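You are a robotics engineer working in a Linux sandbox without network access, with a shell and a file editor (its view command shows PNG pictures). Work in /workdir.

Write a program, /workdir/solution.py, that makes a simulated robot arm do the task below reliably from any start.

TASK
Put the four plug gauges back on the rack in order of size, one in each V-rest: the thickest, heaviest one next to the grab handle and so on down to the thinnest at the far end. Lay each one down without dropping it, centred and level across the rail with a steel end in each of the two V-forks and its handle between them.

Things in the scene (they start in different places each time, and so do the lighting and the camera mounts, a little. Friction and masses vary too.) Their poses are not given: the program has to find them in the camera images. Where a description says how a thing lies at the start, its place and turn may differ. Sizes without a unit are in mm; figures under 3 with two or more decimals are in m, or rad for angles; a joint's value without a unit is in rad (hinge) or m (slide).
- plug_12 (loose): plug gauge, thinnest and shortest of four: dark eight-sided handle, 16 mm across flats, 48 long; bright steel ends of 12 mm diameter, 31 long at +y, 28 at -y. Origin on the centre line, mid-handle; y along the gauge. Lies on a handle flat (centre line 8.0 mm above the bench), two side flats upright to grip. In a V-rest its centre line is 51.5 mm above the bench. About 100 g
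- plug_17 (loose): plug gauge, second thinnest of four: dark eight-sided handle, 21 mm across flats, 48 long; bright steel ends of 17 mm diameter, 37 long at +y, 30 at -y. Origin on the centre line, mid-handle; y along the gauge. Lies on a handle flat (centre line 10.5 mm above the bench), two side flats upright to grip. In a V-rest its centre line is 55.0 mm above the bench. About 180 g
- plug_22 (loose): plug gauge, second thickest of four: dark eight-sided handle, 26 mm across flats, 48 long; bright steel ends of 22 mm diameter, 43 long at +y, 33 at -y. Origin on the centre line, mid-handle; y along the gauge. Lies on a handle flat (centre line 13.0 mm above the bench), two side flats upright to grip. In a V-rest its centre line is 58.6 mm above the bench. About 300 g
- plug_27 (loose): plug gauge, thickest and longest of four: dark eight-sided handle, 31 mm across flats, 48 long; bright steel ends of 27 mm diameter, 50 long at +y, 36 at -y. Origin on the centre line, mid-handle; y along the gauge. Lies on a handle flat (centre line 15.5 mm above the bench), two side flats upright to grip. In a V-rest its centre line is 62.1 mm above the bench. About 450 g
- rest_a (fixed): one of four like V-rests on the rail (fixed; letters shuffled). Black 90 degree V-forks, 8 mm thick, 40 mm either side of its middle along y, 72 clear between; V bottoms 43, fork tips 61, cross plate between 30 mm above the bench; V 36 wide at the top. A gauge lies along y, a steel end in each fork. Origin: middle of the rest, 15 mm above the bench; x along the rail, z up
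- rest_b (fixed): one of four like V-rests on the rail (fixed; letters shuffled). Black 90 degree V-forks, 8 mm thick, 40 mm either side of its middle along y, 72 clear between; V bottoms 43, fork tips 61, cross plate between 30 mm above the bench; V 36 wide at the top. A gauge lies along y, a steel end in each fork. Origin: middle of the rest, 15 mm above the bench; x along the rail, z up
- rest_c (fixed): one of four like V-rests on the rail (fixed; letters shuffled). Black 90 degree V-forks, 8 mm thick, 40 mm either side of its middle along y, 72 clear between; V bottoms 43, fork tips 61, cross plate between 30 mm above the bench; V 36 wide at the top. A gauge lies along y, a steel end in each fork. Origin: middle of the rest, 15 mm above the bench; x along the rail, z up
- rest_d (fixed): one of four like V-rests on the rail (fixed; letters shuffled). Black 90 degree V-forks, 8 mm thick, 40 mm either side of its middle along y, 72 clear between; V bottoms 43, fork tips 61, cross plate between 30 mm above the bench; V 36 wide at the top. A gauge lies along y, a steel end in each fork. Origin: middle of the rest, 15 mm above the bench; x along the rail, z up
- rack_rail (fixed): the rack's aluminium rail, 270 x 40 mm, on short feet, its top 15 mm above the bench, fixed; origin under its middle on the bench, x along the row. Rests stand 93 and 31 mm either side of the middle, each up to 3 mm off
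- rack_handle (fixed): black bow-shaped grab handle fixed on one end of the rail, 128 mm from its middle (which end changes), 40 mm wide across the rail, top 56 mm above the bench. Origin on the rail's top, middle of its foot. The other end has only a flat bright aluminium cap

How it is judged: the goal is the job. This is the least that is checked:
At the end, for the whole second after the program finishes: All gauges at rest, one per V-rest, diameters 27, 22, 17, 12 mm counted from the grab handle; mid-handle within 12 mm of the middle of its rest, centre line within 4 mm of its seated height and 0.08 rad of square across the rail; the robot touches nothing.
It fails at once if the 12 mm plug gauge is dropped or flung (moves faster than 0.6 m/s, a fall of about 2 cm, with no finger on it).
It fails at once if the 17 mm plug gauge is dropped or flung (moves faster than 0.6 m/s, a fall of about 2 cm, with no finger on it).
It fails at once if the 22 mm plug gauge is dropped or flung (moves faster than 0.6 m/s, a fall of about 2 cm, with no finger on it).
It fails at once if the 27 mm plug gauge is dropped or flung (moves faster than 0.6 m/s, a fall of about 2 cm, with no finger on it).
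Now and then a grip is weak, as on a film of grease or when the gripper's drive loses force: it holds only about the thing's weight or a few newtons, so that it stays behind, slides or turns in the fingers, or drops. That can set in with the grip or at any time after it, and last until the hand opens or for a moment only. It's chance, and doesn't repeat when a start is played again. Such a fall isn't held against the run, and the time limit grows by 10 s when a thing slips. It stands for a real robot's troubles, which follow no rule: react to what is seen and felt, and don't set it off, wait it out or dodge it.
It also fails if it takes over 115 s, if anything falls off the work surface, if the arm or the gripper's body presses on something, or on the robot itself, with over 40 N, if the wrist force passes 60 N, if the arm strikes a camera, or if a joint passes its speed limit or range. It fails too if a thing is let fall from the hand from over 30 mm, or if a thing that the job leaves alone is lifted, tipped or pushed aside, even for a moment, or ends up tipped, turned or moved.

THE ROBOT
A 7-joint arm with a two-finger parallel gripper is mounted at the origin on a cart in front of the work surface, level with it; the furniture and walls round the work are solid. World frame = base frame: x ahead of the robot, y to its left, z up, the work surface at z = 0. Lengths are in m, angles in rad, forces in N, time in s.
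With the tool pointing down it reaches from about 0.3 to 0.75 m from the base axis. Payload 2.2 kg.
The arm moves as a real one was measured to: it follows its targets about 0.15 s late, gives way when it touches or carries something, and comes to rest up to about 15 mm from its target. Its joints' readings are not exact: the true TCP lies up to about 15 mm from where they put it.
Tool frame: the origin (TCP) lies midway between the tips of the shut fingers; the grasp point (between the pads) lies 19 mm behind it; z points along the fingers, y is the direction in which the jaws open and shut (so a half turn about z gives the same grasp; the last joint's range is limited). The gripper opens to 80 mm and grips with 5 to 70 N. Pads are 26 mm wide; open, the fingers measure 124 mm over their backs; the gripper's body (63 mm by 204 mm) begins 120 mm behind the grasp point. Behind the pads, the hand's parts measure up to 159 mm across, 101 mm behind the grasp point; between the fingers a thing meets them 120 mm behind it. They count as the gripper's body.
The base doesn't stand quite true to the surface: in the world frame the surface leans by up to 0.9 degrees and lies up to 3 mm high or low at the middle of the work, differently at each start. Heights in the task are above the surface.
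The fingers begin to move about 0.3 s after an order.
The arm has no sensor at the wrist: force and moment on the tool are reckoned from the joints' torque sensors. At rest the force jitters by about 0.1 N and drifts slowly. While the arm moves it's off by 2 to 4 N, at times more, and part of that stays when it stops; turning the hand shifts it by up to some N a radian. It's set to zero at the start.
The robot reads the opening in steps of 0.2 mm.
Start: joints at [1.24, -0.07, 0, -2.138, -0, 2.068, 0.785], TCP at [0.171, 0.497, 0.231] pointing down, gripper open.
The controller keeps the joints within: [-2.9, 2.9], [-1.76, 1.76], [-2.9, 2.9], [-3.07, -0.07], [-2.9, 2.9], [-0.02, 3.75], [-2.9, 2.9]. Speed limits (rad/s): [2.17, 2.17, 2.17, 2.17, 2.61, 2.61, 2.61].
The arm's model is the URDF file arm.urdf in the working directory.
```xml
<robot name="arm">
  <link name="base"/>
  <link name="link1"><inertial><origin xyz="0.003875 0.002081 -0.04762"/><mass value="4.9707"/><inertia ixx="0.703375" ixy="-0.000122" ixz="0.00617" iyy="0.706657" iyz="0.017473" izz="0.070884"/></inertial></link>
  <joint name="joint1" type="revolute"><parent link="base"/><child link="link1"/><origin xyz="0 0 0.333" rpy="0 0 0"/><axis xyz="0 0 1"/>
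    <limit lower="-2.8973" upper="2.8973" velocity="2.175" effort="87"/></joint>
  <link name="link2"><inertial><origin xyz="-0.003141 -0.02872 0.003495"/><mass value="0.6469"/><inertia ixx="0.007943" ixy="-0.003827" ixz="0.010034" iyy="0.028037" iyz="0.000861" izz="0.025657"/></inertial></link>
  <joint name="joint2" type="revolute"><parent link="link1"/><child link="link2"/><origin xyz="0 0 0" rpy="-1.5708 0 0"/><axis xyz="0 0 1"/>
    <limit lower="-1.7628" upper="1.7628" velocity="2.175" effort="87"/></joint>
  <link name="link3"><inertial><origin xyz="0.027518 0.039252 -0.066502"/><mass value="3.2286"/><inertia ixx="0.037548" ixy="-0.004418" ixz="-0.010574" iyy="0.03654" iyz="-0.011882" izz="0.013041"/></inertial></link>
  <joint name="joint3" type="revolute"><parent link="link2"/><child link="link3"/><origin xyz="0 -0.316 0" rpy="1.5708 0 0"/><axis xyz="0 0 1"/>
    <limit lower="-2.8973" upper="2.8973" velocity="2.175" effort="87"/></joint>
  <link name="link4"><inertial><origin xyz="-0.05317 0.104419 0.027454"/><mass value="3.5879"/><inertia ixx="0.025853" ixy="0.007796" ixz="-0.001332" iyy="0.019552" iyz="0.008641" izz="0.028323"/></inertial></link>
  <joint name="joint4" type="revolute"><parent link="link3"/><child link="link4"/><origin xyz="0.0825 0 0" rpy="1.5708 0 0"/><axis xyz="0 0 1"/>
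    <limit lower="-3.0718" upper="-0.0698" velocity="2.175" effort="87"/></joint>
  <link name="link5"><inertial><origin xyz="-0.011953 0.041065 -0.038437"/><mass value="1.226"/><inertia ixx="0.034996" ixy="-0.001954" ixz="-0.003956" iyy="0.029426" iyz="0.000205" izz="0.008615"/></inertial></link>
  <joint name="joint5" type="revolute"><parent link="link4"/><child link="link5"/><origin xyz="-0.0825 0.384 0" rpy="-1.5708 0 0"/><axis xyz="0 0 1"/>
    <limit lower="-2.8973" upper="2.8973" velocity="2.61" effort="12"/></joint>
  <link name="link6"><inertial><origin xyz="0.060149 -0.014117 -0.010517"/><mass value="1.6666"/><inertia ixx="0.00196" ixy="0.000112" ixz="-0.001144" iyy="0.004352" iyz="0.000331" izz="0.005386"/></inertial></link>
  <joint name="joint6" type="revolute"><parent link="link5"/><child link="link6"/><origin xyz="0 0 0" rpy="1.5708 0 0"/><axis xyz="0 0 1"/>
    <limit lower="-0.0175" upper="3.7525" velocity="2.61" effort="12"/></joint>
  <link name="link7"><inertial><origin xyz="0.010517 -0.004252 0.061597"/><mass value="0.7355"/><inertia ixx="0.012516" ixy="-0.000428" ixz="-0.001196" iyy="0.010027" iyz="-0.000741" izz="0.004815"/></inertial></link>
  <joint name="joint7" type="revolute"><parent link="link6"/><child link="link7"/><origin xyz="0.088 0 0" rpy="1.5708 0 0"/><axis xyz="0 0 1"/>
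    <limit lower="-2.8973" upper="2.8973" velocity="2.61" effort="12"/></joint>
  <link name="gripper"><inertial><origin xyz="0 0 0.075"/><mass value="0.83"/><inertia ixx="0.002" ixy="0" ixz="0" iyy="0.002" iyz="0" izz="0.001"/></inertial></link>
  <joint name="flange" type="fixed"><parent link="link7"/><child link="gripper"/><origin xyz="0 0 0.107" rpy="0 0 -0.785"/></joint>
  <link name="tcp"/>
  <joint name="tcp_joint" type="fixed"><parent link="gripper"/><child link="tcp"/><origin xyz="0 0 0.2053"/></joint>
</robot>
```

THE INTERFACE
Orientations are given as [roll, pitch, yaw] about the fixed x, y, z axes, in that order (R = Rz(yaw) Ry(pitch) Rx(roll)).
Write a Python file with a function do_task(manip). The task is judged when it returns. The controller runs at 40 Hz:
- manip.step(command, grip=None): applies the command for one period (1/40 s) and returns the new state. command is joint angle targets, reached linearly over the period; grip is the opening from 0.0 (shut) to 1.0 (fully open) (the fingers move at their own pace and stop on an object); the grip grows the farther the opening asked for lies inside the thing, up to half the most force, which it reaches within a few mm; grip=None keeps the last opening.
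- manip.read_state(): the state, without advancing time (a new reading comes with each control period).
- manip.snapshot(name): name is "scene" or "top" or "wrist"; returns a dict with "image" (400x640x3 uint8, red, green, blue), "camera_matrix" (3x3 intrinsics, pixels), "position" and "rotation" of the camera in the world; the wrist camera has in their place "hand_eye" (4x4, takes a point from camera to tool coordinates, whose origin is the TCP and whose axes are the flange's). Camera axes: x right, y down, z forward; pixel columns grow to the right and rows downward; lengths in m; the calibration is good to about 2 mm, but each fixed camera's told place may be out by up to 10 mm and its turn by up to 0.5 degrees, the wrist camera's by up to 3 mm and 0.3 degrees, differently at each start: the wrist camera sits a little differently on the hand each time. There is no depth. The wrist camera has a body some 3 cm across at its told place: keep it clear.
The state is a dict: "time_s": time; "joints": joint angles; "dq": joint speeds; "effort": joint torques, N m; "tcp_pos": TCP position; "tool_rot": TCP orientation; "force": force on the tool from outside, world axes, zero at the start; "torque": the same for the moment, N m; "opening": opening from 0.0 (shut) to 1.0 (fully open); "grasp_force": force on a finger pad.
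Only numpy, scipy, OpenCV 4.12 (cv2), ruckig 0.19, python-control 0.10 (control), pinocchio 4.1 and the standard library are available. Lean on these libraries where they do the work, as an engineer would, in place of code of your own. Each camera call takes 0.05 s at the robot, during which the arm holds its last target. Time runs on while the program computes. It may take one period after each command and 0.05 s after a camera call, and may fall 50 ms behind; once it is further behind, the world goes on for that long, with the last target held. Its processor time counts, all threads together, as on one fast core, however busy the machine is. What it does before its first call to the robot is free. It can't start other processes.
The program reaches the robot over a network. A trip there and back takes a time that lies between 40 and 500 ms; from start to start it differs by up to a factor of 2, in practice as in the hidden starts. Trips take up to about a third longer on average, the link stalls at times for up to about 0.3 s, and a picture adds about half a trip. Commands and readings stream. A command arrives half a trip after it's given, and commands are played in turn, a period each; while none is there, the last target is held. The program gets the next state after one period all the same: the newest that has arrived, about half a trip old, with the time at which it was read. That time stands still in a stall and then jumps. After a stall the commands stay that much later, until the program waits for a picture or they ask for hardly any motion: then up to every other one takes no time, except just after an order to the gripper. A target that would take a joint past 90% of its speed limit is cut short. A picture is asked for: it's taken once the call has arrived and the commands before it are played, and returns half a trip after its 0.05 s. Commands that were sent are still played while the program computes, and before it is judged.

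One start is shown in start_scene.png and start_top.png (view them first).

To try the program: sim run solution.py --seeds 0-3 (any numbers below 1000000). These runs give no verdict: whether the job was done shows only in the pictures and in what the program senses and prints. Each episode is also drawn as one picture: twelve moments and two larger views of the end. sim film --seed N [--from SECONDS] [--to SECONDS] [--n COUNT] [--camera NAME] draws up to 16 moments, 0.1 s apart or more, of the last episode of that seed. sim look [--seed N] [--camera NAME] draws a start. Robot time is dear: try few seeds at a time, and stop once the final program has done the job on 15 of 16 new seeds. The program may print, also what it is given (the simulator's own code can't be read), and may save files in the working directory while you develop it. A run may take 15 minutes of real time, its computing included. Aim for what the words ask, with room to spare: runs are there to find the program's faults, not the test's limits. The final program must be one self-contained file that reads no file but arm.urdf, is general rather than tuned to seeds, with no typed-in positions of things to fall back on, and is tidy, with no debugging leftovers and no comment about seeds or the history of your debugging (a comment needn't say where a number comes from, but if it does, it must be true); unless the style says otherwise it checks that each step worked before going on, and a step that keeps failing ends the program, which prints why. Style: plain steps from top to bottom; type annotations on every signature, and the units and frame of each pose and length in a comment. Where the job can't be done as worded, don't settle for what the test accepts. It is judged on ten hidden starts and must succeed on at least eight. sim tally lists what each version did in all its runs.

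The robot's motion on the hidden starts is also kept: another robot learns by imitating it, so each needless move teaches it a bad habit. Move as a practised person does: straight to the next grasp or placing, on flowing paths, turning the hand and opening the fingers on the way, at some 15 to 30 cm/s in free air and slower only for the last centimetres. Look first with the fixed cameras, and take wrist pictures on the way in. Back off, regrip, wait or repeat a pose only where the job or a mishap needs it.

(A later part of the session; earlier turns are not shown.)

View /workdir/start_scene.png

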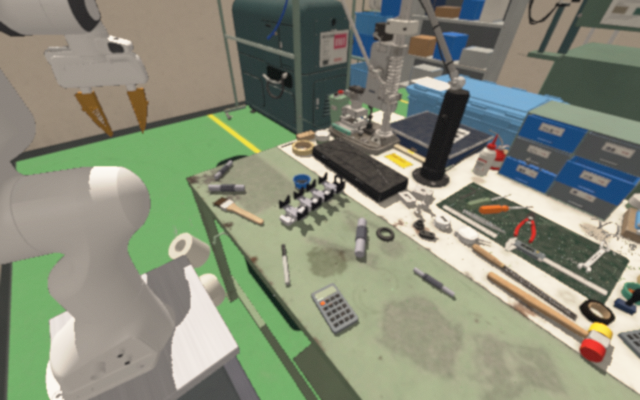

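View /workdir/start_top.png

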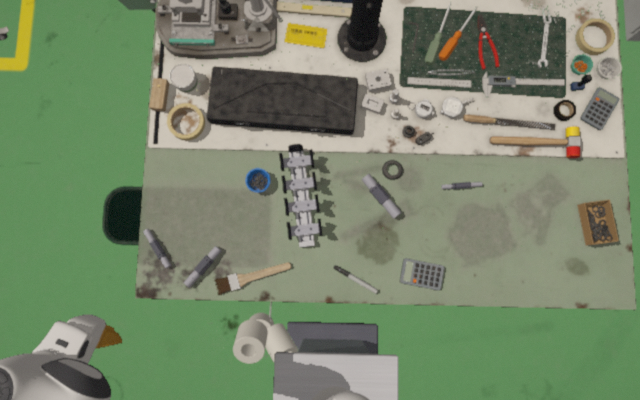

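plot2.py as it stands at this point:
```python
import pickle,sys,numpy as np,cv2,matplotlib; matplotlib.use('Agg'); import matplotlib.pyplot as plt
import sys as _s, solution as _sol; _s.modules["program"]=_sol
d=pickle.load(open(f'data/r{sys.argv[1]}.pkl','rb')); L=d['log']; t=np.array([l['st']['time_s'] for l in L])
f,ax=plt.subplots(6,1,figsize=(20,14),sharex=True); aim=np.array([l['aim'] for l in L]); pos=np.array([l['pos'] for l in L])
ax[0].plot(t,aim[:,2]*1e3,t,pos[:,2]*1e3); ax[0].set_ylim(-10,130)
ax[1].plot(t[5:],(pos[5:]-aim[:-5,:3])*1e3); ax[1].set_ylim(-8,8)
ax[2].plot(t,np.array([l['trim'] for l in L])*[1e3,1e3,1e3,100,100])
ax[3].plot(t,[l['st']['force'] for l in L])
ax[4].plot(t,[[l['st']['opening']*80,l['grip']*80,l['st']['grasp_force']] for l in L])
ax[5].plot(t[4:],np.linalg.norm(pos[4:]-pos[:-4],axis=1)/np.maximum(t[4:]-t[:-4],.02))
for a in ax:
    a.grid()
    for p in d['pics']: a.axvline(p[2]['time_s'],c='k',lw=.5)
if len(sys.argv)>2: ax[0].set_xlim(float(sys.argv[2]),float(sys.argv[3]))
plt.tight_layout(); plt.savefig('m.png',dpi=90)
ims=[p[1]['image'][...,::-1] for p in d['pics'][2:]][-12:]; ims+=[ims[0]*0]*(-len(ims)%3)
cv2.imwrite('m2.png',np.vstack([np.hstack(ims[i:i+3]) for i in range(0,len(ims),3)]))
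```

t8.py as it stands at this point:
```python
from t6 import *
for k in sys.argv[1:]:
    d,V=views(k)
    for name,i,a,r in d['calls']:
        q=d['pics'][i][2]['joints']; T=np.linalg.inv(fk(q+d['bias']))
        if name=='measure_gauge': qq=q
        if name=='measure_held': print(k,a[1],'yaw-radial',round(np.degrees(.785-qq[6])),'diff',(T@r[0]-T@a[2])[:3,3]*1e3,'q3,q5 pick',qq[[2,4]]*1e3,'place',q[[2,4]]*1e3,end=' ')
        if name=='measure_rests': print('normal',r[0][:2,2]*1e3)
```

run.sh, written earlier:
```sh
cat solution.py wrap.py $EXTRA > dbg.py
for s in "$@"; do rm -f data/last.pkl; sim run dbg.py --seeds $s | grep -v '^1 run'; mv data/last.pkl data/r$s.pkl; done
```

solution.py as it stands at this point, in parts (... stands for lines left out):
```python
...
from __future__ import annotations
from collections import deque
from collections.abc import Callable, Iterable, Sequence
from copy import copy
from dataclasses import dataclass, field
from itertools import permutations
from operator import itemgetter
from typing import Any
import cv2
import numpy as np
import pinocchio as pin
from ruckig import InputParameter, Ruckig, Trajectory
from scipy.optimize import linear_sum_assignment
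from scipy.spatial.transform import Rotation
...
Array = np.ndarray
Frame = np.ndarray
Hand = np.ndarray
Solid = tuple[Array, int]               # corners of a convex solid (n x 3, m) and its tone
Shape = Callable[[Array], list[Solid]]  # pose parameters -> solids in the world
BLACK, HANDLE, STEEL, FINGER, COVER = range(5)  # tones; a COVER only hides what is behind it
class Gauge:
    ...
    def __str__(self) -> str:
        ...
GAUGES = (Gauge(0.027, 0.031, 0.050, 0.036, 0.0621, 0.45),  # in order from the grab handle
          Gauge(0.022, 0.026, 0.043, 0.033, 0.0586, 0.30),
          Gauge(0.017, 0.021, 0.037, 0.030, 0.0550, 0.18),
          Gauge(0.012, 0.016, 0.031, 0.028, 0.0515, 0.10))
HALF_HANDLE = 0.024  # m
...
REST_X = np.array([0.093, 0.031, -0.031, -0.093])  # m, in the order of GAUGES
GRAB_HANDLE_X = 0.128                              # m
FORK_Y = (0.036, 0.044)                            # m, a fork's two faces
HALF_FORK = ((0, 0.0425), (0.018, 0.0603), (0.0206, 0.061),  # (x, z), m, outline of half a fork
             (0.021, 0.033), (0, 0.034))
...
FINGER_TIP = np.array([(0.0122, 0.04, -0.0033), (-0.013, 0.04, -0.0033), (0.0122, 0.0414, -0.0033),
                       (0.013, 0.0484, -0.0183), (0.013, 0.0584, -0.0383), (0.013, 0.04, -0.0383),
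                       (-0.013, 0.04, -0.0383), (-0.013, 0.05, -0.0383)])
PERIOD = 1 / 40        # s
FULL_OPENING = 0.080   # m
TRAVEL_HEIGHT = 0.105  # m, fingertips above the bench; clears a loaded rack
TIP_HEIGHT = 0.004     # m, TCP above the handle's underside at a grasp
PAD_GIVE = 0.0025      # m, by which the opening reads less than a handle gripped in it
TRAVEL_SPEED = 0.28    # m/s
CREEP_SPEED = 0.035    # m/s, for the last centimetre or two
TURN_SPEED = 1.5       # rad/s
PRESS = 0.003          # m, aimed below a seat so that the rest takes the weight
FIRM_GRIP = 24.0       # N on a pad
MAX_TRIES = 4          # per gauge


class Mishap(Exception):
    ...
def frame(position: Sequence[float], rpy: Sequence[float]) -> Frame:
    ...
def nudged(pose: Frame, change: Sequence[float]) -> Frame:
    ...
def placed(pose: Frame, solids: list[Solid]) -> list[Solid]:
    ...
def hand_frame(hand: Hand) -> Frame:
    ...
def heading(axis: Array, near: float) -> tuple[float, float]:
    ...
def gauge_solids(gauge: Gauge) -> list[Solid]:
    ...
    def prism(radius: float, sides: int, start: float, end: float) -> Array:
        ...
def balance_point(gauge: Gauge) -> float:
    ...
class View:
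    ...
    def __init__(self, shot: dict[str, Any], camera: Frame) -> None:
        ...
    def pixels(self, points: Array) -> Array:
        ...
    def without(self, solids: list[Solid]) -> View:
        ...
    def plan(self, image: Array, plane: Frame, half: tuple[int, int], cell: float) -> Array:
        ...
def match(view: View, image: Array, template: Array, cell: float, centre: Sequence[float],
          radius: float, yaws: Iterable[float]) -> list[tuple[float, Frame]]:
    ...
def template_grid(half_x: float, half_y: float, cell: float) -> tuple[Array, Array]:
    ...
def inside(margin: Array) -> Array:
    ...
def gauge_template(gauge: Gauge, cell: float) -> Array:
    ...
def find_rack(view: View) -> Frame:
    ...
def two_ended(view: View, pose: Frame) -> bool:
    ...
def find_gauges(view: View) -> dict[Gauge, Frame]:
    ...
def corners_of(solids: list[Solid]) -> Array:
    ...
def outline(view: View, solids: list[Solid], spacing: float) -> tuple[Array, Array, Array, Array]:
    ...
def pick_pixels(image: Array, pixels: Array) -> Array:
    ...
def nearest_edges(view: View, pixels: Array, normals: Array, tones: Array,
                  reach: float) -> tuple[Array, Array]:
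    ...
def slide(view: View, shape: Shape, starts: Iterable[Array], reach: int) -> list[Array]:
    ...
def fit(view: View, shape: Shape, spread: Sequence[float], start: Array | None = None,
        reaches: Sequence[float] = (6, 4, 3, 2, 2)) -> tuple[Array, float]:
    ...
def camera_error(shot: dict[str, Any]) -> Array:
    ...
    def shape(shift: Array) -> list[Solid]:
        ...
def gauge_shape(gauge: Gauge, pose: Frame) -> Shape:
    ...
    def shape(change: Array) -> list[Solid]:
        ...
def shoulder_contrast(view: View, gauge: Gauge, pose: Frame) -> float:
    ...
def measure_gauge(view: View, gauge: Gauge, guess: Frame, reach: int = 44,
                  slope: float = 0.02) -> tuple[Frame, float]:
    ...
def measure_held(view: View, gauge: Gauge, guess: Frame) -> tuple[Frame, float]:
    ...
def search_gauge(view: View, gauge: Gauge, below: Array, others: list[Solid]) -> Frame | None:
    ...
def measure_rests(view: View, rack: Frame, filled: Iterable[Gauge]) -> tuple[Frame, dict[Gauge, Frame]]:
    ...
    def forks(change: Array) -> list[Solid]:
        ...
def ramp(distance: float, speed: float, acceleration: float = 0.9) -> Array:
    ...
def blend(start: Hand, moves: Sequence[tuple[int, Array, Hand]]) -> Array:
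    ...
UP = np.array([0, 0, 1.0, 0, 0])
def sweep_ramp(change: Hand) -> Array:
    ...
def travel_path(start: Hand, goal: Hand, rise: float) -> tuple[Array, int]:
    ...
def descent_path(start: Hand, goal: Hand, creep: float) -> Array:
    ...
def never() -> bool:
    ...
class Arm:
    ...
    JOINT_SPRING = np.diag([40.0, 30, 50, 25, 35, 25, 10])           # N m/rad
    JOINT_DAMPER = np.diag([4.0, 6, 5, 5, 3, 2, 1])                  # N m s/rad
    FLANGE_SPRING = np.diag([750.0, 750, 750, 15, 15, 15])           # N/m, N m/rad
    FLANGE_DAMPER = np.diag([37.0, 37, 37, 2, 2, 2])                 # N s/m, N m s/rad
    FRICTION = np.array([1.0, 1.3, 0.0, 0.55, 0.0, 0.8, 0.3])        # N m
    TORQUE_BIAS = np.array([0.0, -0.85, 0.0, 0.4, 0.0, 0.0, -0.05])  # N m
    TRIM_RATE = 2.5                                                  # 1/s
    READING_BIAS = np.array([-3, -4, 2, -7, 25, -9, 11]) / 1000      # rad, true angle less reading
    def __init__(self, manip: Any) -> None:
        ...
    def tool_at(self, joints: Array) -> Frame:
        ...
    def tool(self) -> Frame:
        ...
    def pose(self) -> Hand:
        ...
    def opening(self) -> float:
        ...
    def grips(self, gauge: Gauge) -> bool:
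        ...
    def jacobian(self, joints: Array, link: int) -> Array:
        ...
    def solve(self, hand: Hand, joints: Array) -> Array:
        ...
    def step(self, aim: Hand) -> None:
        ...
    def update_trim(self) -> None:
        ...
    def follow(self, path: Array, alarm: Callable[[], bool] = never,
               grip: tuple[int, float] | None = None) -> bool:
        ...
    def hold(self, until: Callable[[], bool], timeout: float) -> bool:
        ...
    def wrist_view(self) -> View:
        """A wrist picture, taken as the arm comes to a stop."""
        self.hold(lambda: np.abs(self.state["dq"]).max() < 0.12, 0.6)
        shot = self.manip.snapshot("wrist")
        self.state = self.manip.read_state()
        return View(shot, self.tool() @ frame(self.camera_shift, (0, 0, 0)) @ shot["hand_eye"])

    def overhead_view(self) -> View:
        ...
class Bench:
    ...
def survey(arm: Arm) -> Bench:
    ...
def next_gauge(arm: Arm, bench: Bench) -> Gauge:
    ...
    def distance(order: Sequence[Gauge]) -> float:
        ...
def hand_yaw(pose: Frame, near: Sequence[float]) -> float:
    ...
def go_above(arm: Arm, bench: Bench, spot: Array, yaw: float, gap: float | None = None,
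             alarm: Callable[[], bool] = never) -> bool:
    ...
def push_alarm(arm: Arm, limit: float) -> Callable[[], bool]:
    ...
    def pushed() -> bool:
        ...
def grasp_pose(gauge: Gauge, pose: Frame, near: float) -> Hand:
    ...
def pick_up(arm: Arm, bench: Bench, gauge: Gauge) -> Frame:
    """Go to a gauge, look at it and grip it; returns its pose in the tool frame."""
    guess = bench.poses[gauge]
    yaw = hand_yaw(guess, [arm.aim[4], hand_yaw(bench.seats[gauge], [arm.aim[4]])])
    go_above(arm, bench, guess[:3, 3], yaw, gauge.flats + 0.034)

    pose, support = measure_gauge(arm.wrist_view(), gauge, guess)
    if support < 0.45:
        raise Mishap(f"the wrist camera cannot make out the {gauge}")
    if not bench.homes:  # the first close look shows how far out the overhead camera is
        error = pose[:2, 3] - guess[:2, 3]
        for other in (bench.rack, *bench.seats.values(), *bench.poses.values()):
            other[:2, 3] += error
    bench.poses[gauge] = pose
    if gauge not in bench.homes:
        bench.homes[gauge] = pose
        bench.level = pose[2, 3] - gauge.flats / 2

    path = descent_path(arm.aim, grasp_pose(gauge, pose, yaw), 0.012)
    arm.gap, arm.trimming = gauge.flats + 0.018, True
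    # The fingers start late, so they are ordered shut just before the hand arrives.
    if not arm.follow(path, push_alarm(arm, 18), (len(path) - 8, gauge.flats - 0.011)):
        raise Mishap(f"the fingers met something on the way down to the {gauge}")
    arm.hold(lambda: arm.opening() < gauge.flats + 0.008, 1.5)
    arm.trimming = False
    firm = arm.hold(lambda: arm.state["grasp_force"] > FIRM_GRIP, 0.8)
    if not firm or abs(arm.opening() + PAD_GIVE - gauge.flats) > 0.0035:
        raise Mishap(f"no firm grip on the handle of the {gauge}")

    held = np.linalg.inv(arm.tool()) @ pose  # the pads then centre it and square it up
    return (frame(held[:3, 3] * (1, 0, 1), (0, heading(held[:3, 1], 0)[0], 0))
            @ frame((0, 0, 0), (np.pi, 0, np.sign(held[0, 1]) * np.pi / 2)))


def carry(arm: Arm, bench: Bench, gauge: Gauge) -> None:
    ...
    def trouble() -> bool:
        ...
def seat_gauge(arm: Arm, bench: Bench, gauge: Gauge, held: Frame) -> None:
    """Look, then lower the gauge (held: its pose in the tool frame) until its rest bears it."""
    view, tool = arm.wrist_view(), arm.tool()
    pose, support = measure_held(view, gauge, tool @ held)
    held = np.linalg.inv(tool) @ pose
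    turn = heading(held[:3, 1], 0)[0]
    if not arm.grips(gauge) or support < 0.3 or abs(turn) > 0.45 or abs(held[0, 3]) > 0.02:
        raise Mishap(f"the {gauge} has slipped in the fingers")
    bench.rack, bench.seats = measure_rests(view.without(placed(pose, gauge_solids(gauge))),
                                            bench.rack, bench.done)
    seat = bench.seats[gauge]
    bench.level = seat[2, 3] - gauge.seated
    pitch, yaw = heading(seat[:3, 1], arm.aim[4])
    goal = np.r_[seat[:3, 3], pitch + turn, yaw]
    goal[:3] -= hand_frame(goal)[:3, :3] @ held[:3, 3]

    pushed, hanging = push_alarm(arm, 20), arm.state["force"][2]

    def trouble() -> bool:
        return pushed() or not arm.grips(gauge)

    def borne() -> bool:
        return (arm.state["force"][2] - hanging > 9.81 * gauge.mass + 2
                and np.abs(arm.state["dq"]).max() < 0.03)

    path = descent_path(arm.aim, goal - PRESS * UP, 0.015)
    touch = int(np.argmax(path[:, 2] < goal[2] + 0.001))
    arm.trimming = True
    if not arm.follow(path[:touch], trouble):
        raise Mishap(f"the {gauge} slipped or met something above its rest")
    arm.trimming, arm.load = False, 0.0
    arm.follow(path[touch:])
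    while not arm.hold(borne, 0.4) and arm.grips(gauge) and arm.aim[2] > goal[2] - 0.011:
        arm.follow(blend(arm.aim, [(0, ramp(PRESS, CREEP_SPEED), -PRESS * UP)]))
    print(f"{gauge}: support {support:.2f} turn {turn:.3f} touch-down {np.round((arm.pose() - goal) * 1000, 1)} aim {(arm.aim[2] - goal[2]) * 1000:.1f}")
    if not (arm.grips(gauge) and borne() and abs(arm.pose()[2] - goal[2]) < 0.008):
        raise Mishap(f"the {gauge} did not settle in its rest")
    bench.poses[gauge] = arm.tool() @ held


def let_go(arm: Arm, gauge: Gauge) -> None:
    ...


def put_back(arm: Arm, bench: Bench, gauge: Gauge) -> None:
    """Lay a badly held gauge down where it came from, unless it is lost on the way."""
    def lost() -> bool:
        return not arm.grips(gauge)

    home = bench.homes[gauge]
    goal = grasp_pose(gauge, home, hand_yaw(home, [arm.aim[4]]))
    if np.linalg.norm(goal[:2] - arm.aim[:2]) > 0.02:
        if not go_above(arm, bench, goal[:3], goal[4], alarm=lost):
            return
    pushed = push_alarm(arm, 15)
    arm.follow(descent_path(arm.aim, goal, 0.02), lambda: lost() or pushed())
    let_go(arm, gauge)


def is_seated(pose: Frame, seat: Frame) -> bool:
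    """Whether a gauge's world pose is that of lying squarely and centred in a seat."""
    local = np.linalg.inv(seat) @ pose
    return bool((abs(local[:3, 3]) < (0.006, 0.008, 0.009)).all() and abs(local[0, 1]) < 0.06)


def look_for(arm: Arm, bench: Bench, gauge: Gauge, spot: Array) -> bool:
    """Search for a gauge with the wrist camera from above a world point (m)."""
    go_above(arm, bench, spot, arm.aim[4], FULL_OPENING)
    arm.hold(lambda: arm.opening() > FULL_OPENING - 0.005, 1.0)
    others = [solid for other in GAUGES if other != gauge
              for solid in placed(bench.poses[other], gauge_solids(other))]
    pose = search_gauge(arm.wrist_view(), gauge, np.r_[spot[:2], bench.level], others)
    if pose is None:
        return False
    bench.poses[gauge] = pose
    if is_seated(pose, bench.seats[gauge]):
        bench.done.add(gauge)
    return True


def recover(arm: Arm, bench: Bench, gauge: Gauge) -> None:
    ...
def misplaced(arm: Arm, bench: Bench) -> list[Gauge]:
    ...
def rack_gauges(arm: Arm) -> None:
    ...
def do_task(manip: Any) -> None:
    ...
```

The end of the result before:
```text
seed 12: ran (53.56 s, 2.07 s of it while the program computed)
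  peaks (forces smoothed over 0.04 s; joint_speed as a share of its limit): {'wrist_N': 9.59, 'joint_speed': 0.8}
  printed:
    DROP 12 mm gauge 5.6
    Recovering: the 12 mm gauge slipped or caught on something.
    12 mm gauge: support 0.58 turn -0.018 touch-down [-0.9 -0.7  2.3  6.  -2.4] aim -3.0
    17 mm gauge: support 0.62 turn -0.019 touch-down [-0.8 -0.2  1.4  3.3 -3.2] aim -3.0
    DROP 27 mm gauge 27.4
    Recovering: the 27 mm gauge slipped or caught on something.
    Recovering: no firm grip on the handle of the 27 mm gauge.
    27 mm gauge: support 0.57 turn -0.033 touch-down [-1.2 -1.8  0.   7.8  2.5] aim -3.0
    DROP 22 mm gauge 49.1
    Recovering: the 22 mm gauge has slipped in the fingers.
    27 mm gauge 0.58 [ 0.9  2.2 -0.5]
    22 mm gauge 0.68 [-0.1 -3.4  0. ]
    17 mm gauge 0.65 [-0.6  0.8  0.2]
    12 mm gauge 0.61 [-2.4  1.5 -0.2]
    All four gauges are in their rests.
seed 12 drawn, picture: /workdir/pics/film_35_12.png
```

```bash
cd /workdir; sed -i 's/\[-12:\]/[-18:]/' plot2.py; python plot2.py 12; python t8.py 12
```

View /workdir/m2.png

View /workdir/m.png

```text
12 3 yaw-radial 64 diff [ 2.5 -0.2 -8.2] q3,q5 pick [ -3.  -16.6] place [ -3.  -24.5] normal [-3.3  6. ]
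12 2 yaw-radial 144 diff [ 0.4 -0.1 -2.5] q3,q5 pick [ -2.7 -15.9] place [ -1.2 -16. ] normal [-4.6 12.3]
12 0 yaw-radial 125 diff [ 0.3 -0.1 -1.7] q3,q5 pick [ -4.5 -44.3] place [ -0.1 -11.5] normal [ 1.4 12.8]
12 1 yaw-radial 44 diff [ 0.2 -0.5  0. ] q3,q5 pick [ 0.  -6.5] place [ -1.9 -22.9] normal [-0.4 14.3]
```

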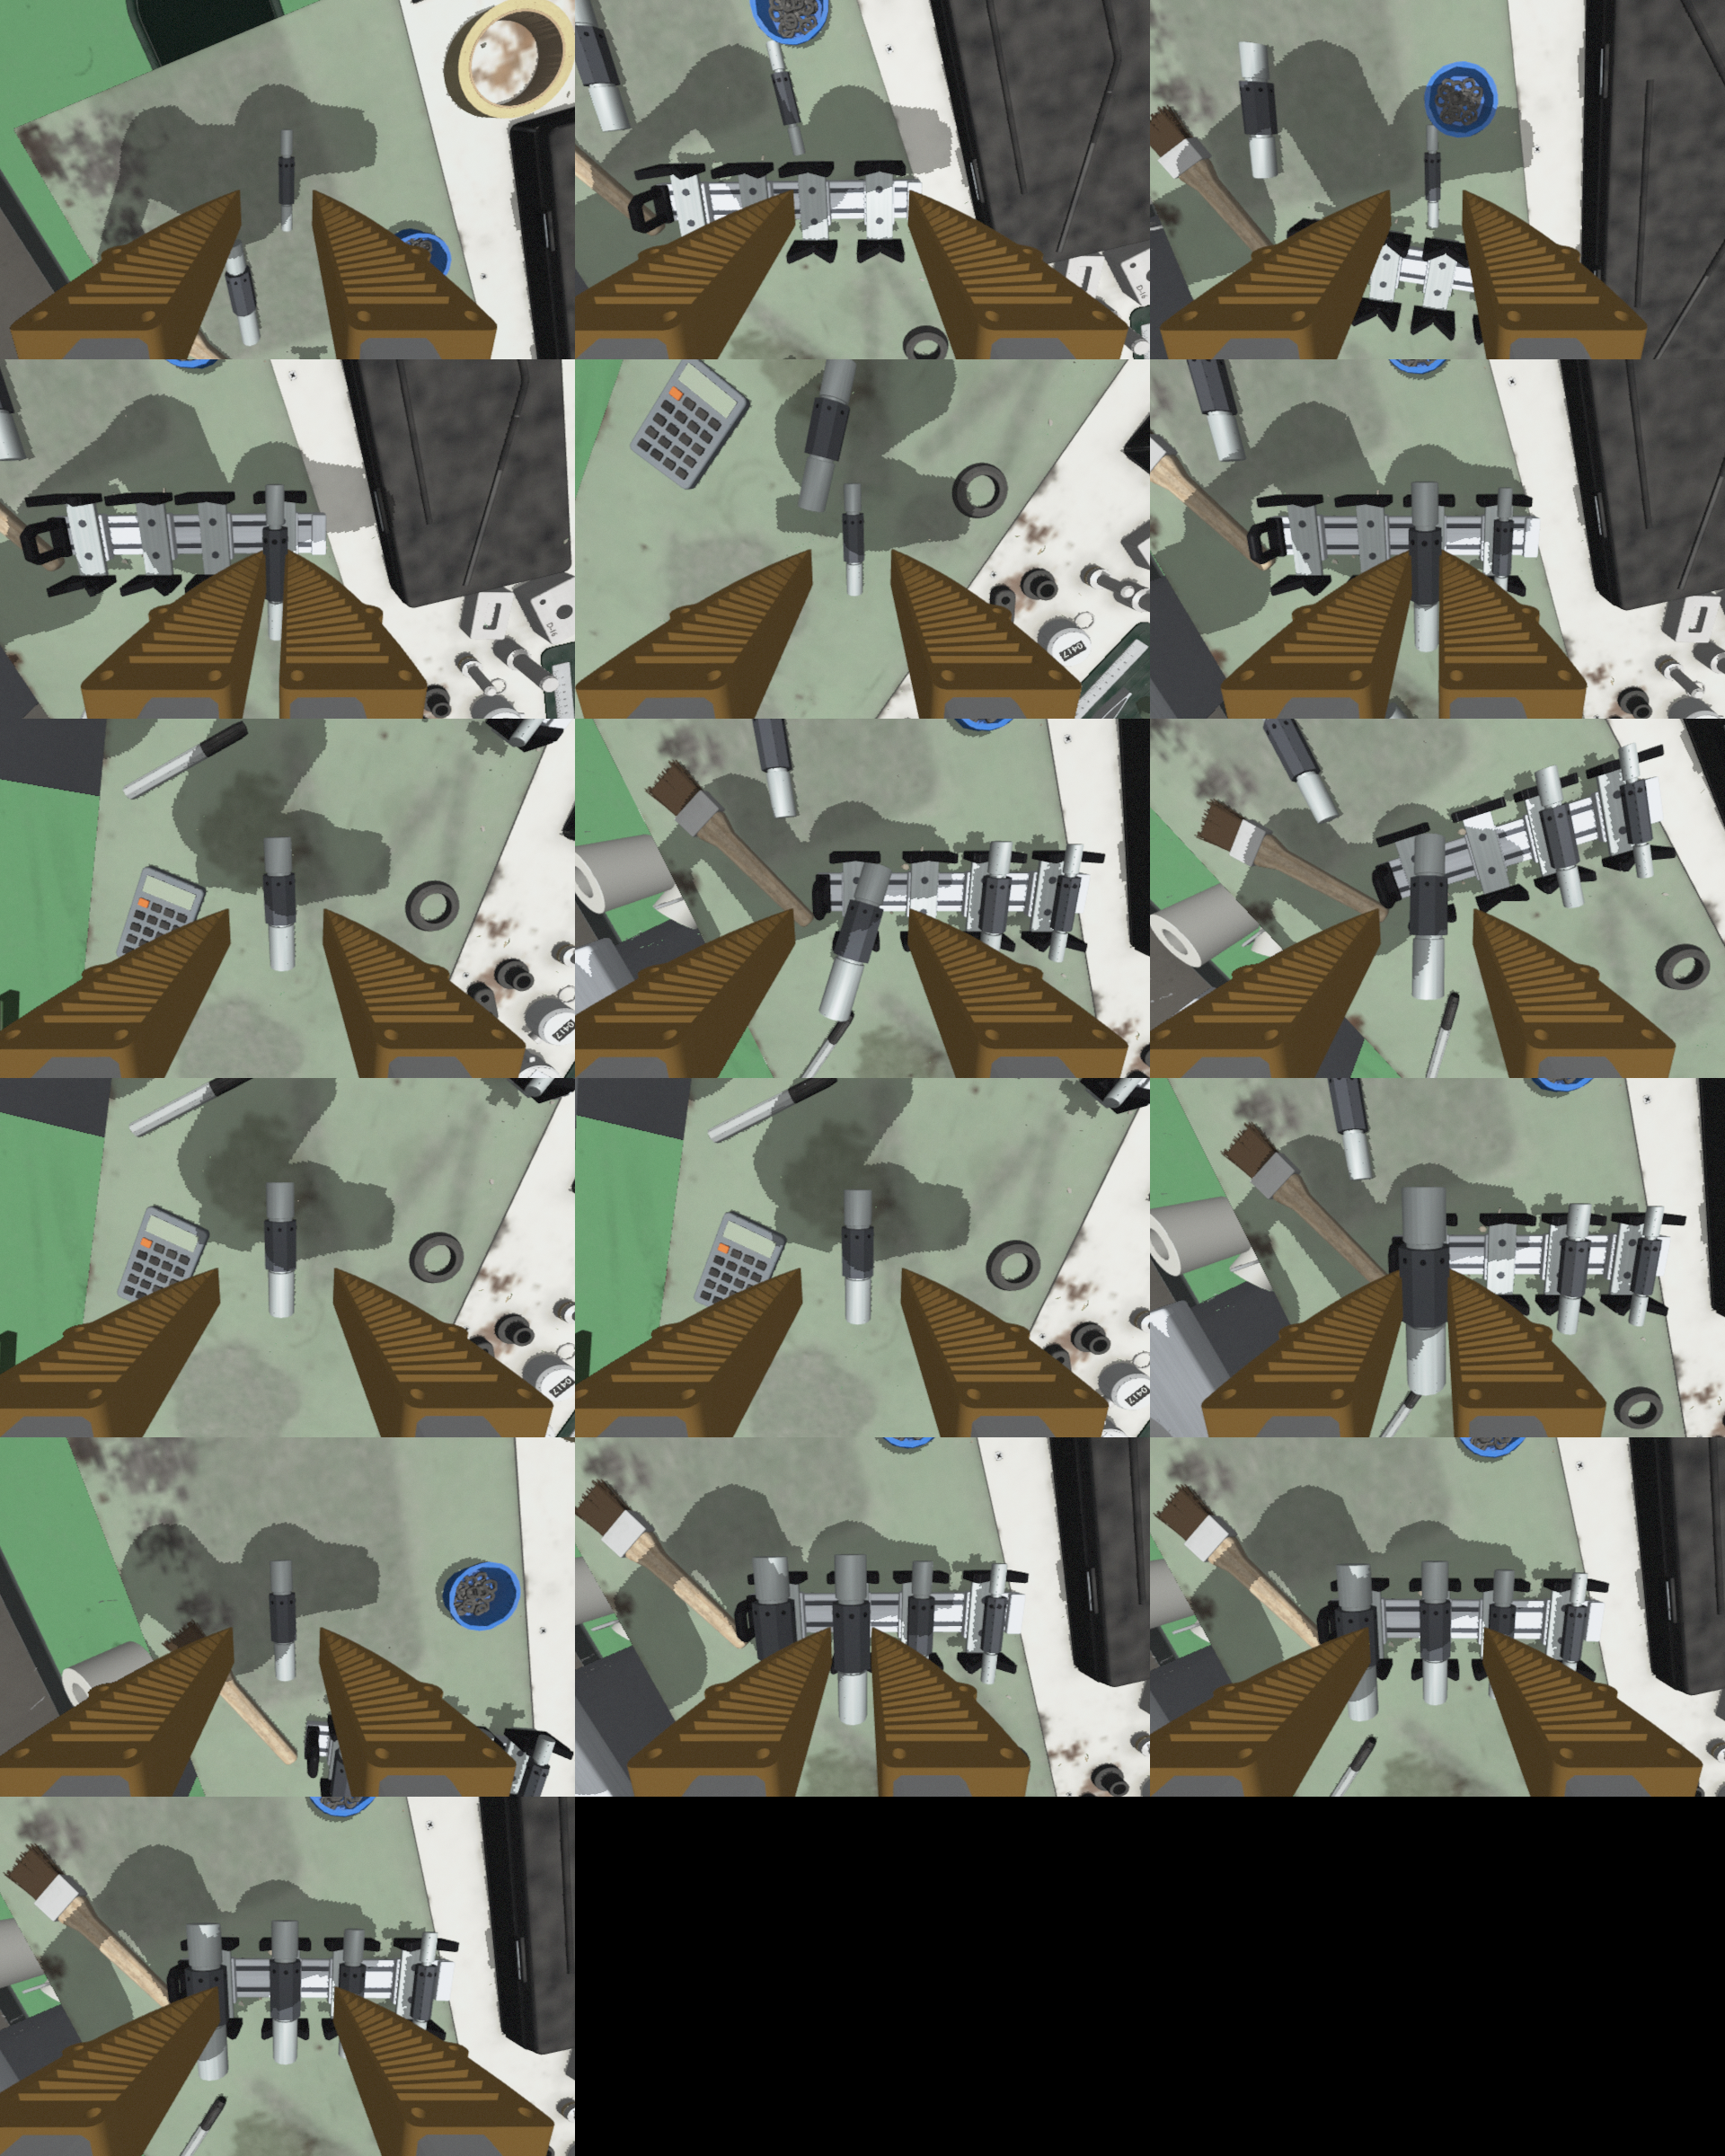

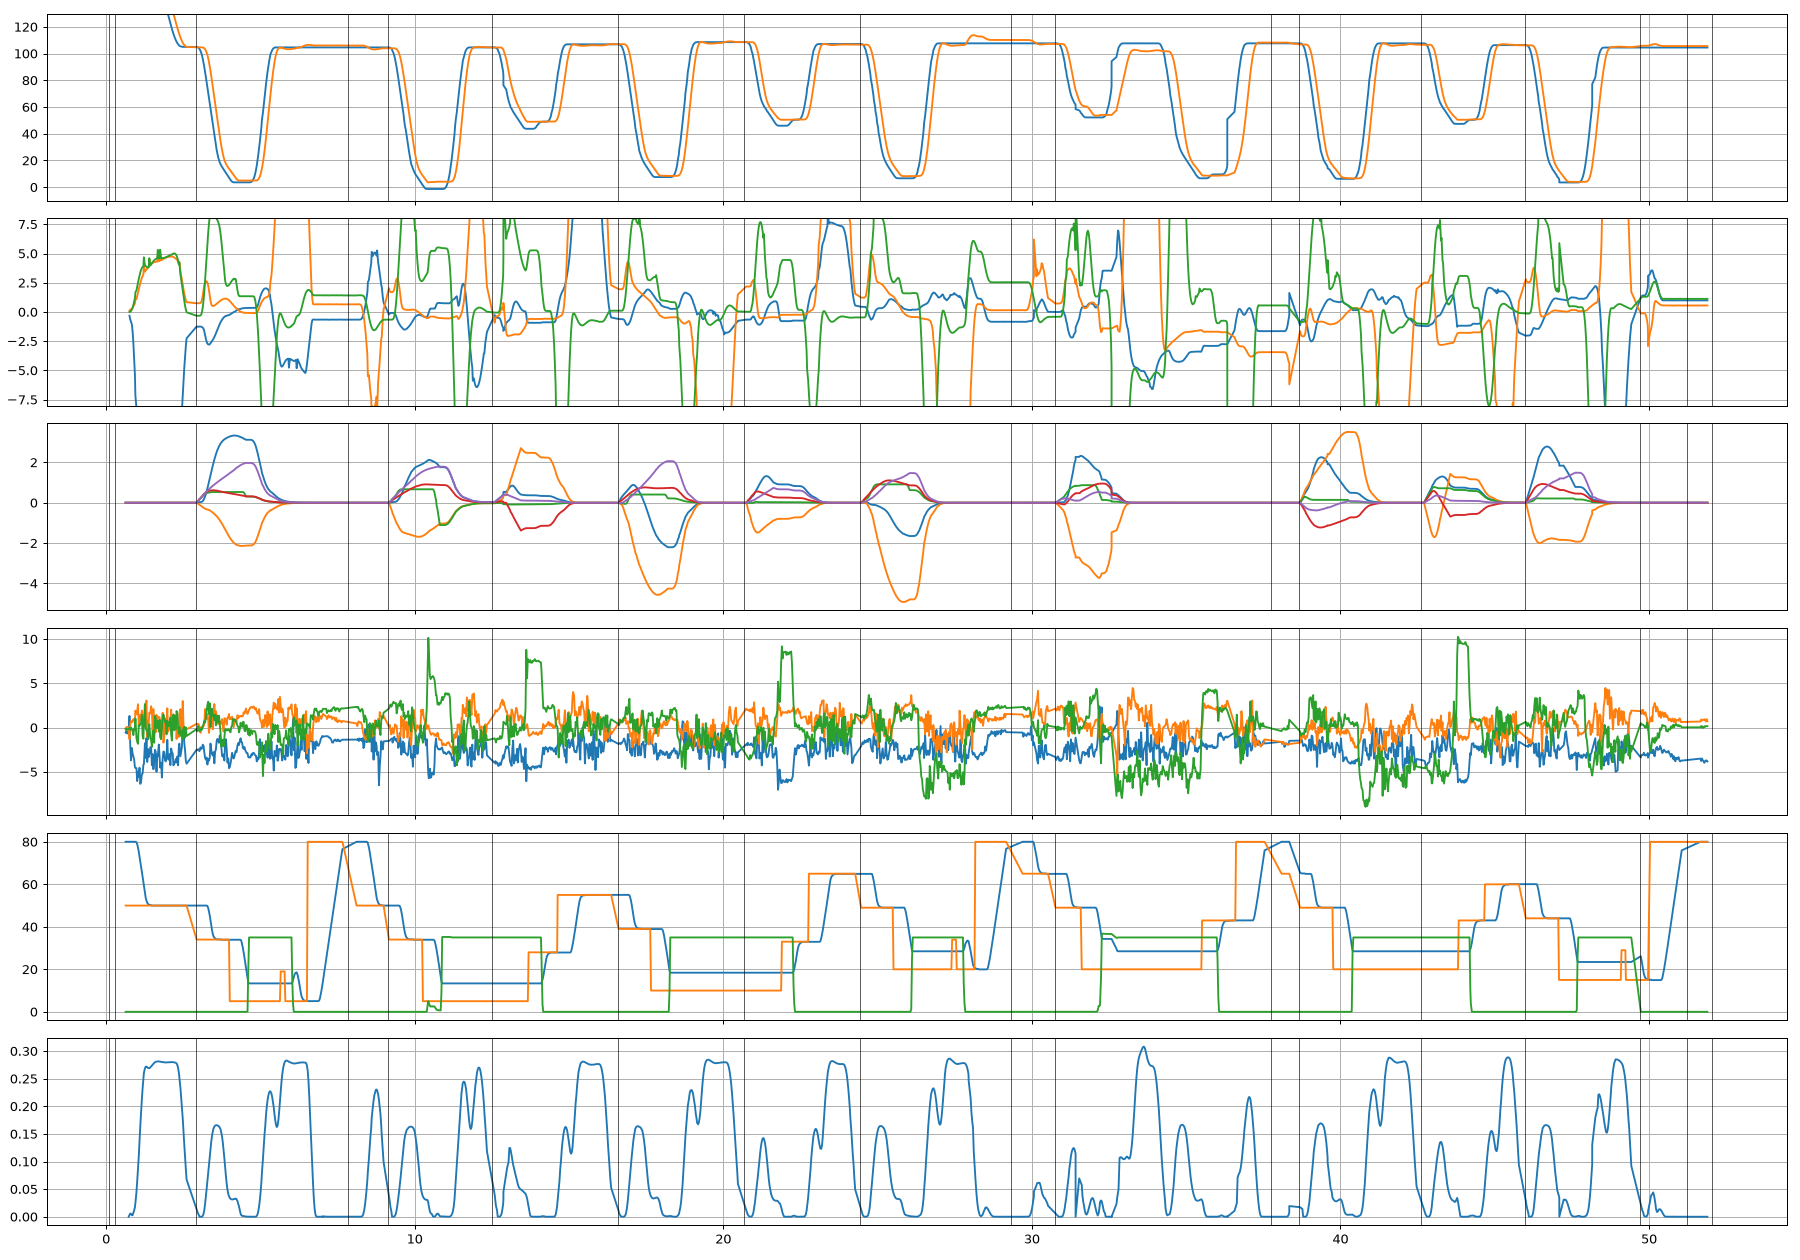

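```bash
cd /workdir; python - <<'E'
s=open('solution.py').read()
def rep(a,b):
    global s
    assert a in s,a
    s=s.replace(a,b)
def between(a,b,new):
    global s
    i=s.index(a); j=s.index(b,i) if b else len(s); s=s[:i]+new+s[j:]
rep('''        self.hold(lambda: np.abs(self.state["dq"]).max() < 0.12, 0.6)
        shot = self.manip.snapshot("wrist")
        self.state = self.manip.read_state()
''','''        self.hold(never, 2 * PERIOD)
        shot = self.manip.snapshot("wrist")
        self.state = self.manip.read_state()
        self.hold(lambda: np.abs(self.state["dq"]).max() < 0.1, 0.6)
''')
rep("TURN_SPEED = 1.5","TURN_SPEED = 1.4")
rep('''    path = descent_path(arm.aim, grasp_pose(gauge, pose, yaw), 0.012)
''','''    grasp = grasp_pose(gauge, pose, yaw)
    grasp[2] = max(grasp[2], bench.level + TIP_HEIGHT / 2)
    path = descent_path(arm.aim, grasp, 0.012)
''')
between('    firm = arm.hold(','    held = np.linalg.inv(arm.tool()) @ pose','''    if not arm.hold(lambda: arm.state["grasp_force"] > FIRM_GRIP, 0.8):
        let_go(arm, gauge)
        raise Mishap(f"no firm grip on the {gauge}")
    if abs(arm.opening() + PAD_GIVE - gauge.flats) > 0.0035:
        raise Mishap(f"the fingers are not on the flats of the {gauge}")

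''')
between('    print(f"{gauge}: support','    if not (arm.grips(gauge) and borne()','')
rep('''    home = bench.homes[gauge]
''','''    arm.load, home = gauge.mass, bench.homes[gauge]
''')
between("def look_for(",None,'''def look_for(arm: Arm, bench: Bench, gauge: Gauge, spot: Array, yaw: float) -> bool:
    """Search for a gauge with the wrist camera from above a world point (m), at a yaw (rad)."""
    go_above(arm, bench, spot, yaw, gauge.flats + 0.034)
    arm.hold(lambda: arm.opening() > gauge.flats + 0.03, 1.0)
    others = [solid for other in GAUGES if other != gauge
              for solid in placed(bench.poses[other], gauge_solids(other))]
    pose = search_gauge(arm.wrist_view(), gauge, np.r_[spot[:2], bench.level], others)
    if pose is None:
        return False
    bench.poses[gauge] = pose
    if is_seated(pose, bench.seats[gauge]):
        bench.done.add(gauge)
    return True


def find_again(arm: Arm, bench: Bench, gauge: Gauge, spot: Array) -> None:
    """Find a gauge near a world point (m), else with the overhead camera, else on the rack."""
    if look_for(arm, bench, gauge, spot, arm.aim[4]):
        return
    go_above(arm, bench, arm.home[:3], arm.home[4])
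    seen = find_gauges(arm.overhead_view()).get(gauge)
    over_rack = [nudged(bench.rack, (x, 0, 0, 0, 0, 0)) for x in (-0.06, 0.06)]
    for place in ([] if seen is None else [seen]) + over_rack:
        if look_for(arm, bench, gauge, place[:3, 3], hand_yaw(place, [arm.aim[4]])):
            return
    raise Mishap(f"the {gauge} is nowhere to be seen")


def rack_gauge(arm: Arm, bench: Bench, gauge: Gauge) -> None:
    """Move one gauge to its rest, starting over from wherever a mishap leaves it."""
    for _ in range(MAX_TRIES):
        try:
            held = pick_up(arm, bench, gauge)
            carry(arm, bench, gauge)
            seat_gauge(arm, bench, gauge, held)
            let_go(arm, gauge)
            bench.done.add(gauge)
        except Mishap as mishap:
            print(f"Recovering: {mishap}.")
            if arm.grips(gauge):
                put_back(arm, bench, gauge)
            arm.gap, arm.load = max(arm.gap, gauge.flats + 0.012), 0.0
            find_again(arm, bench, gauge, np.r_[arm.aim[:2], bench.level])
        if gauge in bench.done:
            return
    raise Mishap(f"{MAX_TRIES} tries at the {gauge} have failed")


def misplaced(arm: Arm, bench: Bench) -> list[Gauge]:
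    """Lift the hand off the rack and tell which gauges are not seen in their seats."""
    go_above(arm, bench, np.r_[arm.aim[:2], bench.level], arm.aim[4])
    view = arm.wrist_view()
    bench.rack, bench.seats = measure_rests(view, bench.rack, GAUGES)
    wrong = []
    for gauge, seat in bench.seats.items():
        pose, support = measure_gauge(view, gauge, seat, 12)
        if support > 0.3 and is_seated(pose, seat):
            off_centre = np.linalg.norm(pose[:2, 3] - seat[:2, 3])
            print(f"The {gauge} is in its rest, {off_centre * 1000:.0f} mm from the middle.")
        else:
            wrong.append(gauge)
    return wrong


def do_task(manip: Any) -> None:
    arm = Arm(manip)
    try:
        bench = survey(arm)
        while len(bench.done) < len(GAUGES):
            rack_gauge(arm, bench, next_gauge(arm, bench))
        for _ in range(MAX_TRIES):
            wrong = misplaced(arm, bench)
            if not wrong:
                return
            for gauge in wrong:
                print(f"Recovering: the {gauge} is not seen in its rest.")
                bench.done.remove(gauge)
                find_again(arm, bench, gauge, bench.seats[gauge][:3, 3])
                if gauge not in bench.done:
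                    rack_gauge(arm, bench, gauge)
        raise Mishap("the gauges keep being seen out of their rests")
    except Mishap as mishap:
        print(f"Stopped: {mishap}.")
''')
open('solution.py','w').write(s)
s=open('wrap.py').read()
s+='''
_sg=seat_gauge
def seat_gauge(arm,bench,gauge,held):
    try: _sg(arm,bench,gauge,held)
    finally:
        c=[c for c in _calls if c[0]=='measure_held'][-1]; E=np.linalg.inv(c[2][2])@c[3][0]
        print(f'  {gauge} sup {c[3][1]:.2f} slide',np.round(E[:3,3]*1e3,1),f'turn {E[2,1]:.2f} seated at',np.round((np.linalg.inv(bench.seats[gauge])@bench.poses[gauge])[:3,3]*1e3,1))
'''
open('wrap.py','w').write(s)
E
cat > extra2.py <<'E'

_ost=_M.step; _drop=dict(until=-1,done=set(),g=0); _B=[]; _oc=carry; _bp=balance_point; _lf=look_for; _first=[1]
def _st(s,c,g=None):
    a=_A[0]
    if a.load>0 and _B and a.aim[2]>.09:
        b,gauge=_B; d=np.linalg.norm(a.aim[:2]-b.seats[gauge][:2,3]); lim,n,off=PLAN[len(b.done)]
        if lim and gauge not in _drop['done'] and d<lim: _drop['done'].add(gauge); _drop['until']=len(s.log)+n; _drop['g']=(gauge.flats+off)/.08; print('LOOSEN',gauge,round(a.state['time_s'],1))
    return _ost(s,c,_drop['g'] if len(s.log)<_drop['until'] else g)
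_M.step=_st
def carry(arm,bench,gauge): _B[:]=[bench,gauge]; _oc(arm,bench,gauge)
def balance_point(g): return _bp(g)+(0 if g in _drop['done'] or not _B or len(_B[0].done) not in (1,2) else -.012)
def look_for(*a):
    if _first: _first.pop(); return False
    return _lf(*a)
PLAN=[(.3,6,.003),(.14,8,-.0003),(.14,14,-.0002),(.10,6,.003)]
E
EXTRA=extra2.py bash run.sh 15; python plot2.py 15
```

View /workdir/m2.png

```text
seed 15: ran (15.18 s, 0.99 s of it while the program computed)
  peaks (forces smoothed over 0.04 s; joint_speed as a share of its limit): {'wrist_N': 2.71, 'joint_speed': 0.64}
  printed:
    LOOSEN 12 mm gauge 4.8
    Recovering: the 12 mm gauge slipped or caught on something.
    Stopped: the 12 mm gauge is nowhere to be seen.
seed 15 drawn, picture: /workdir/pics/film_36_15.png
```

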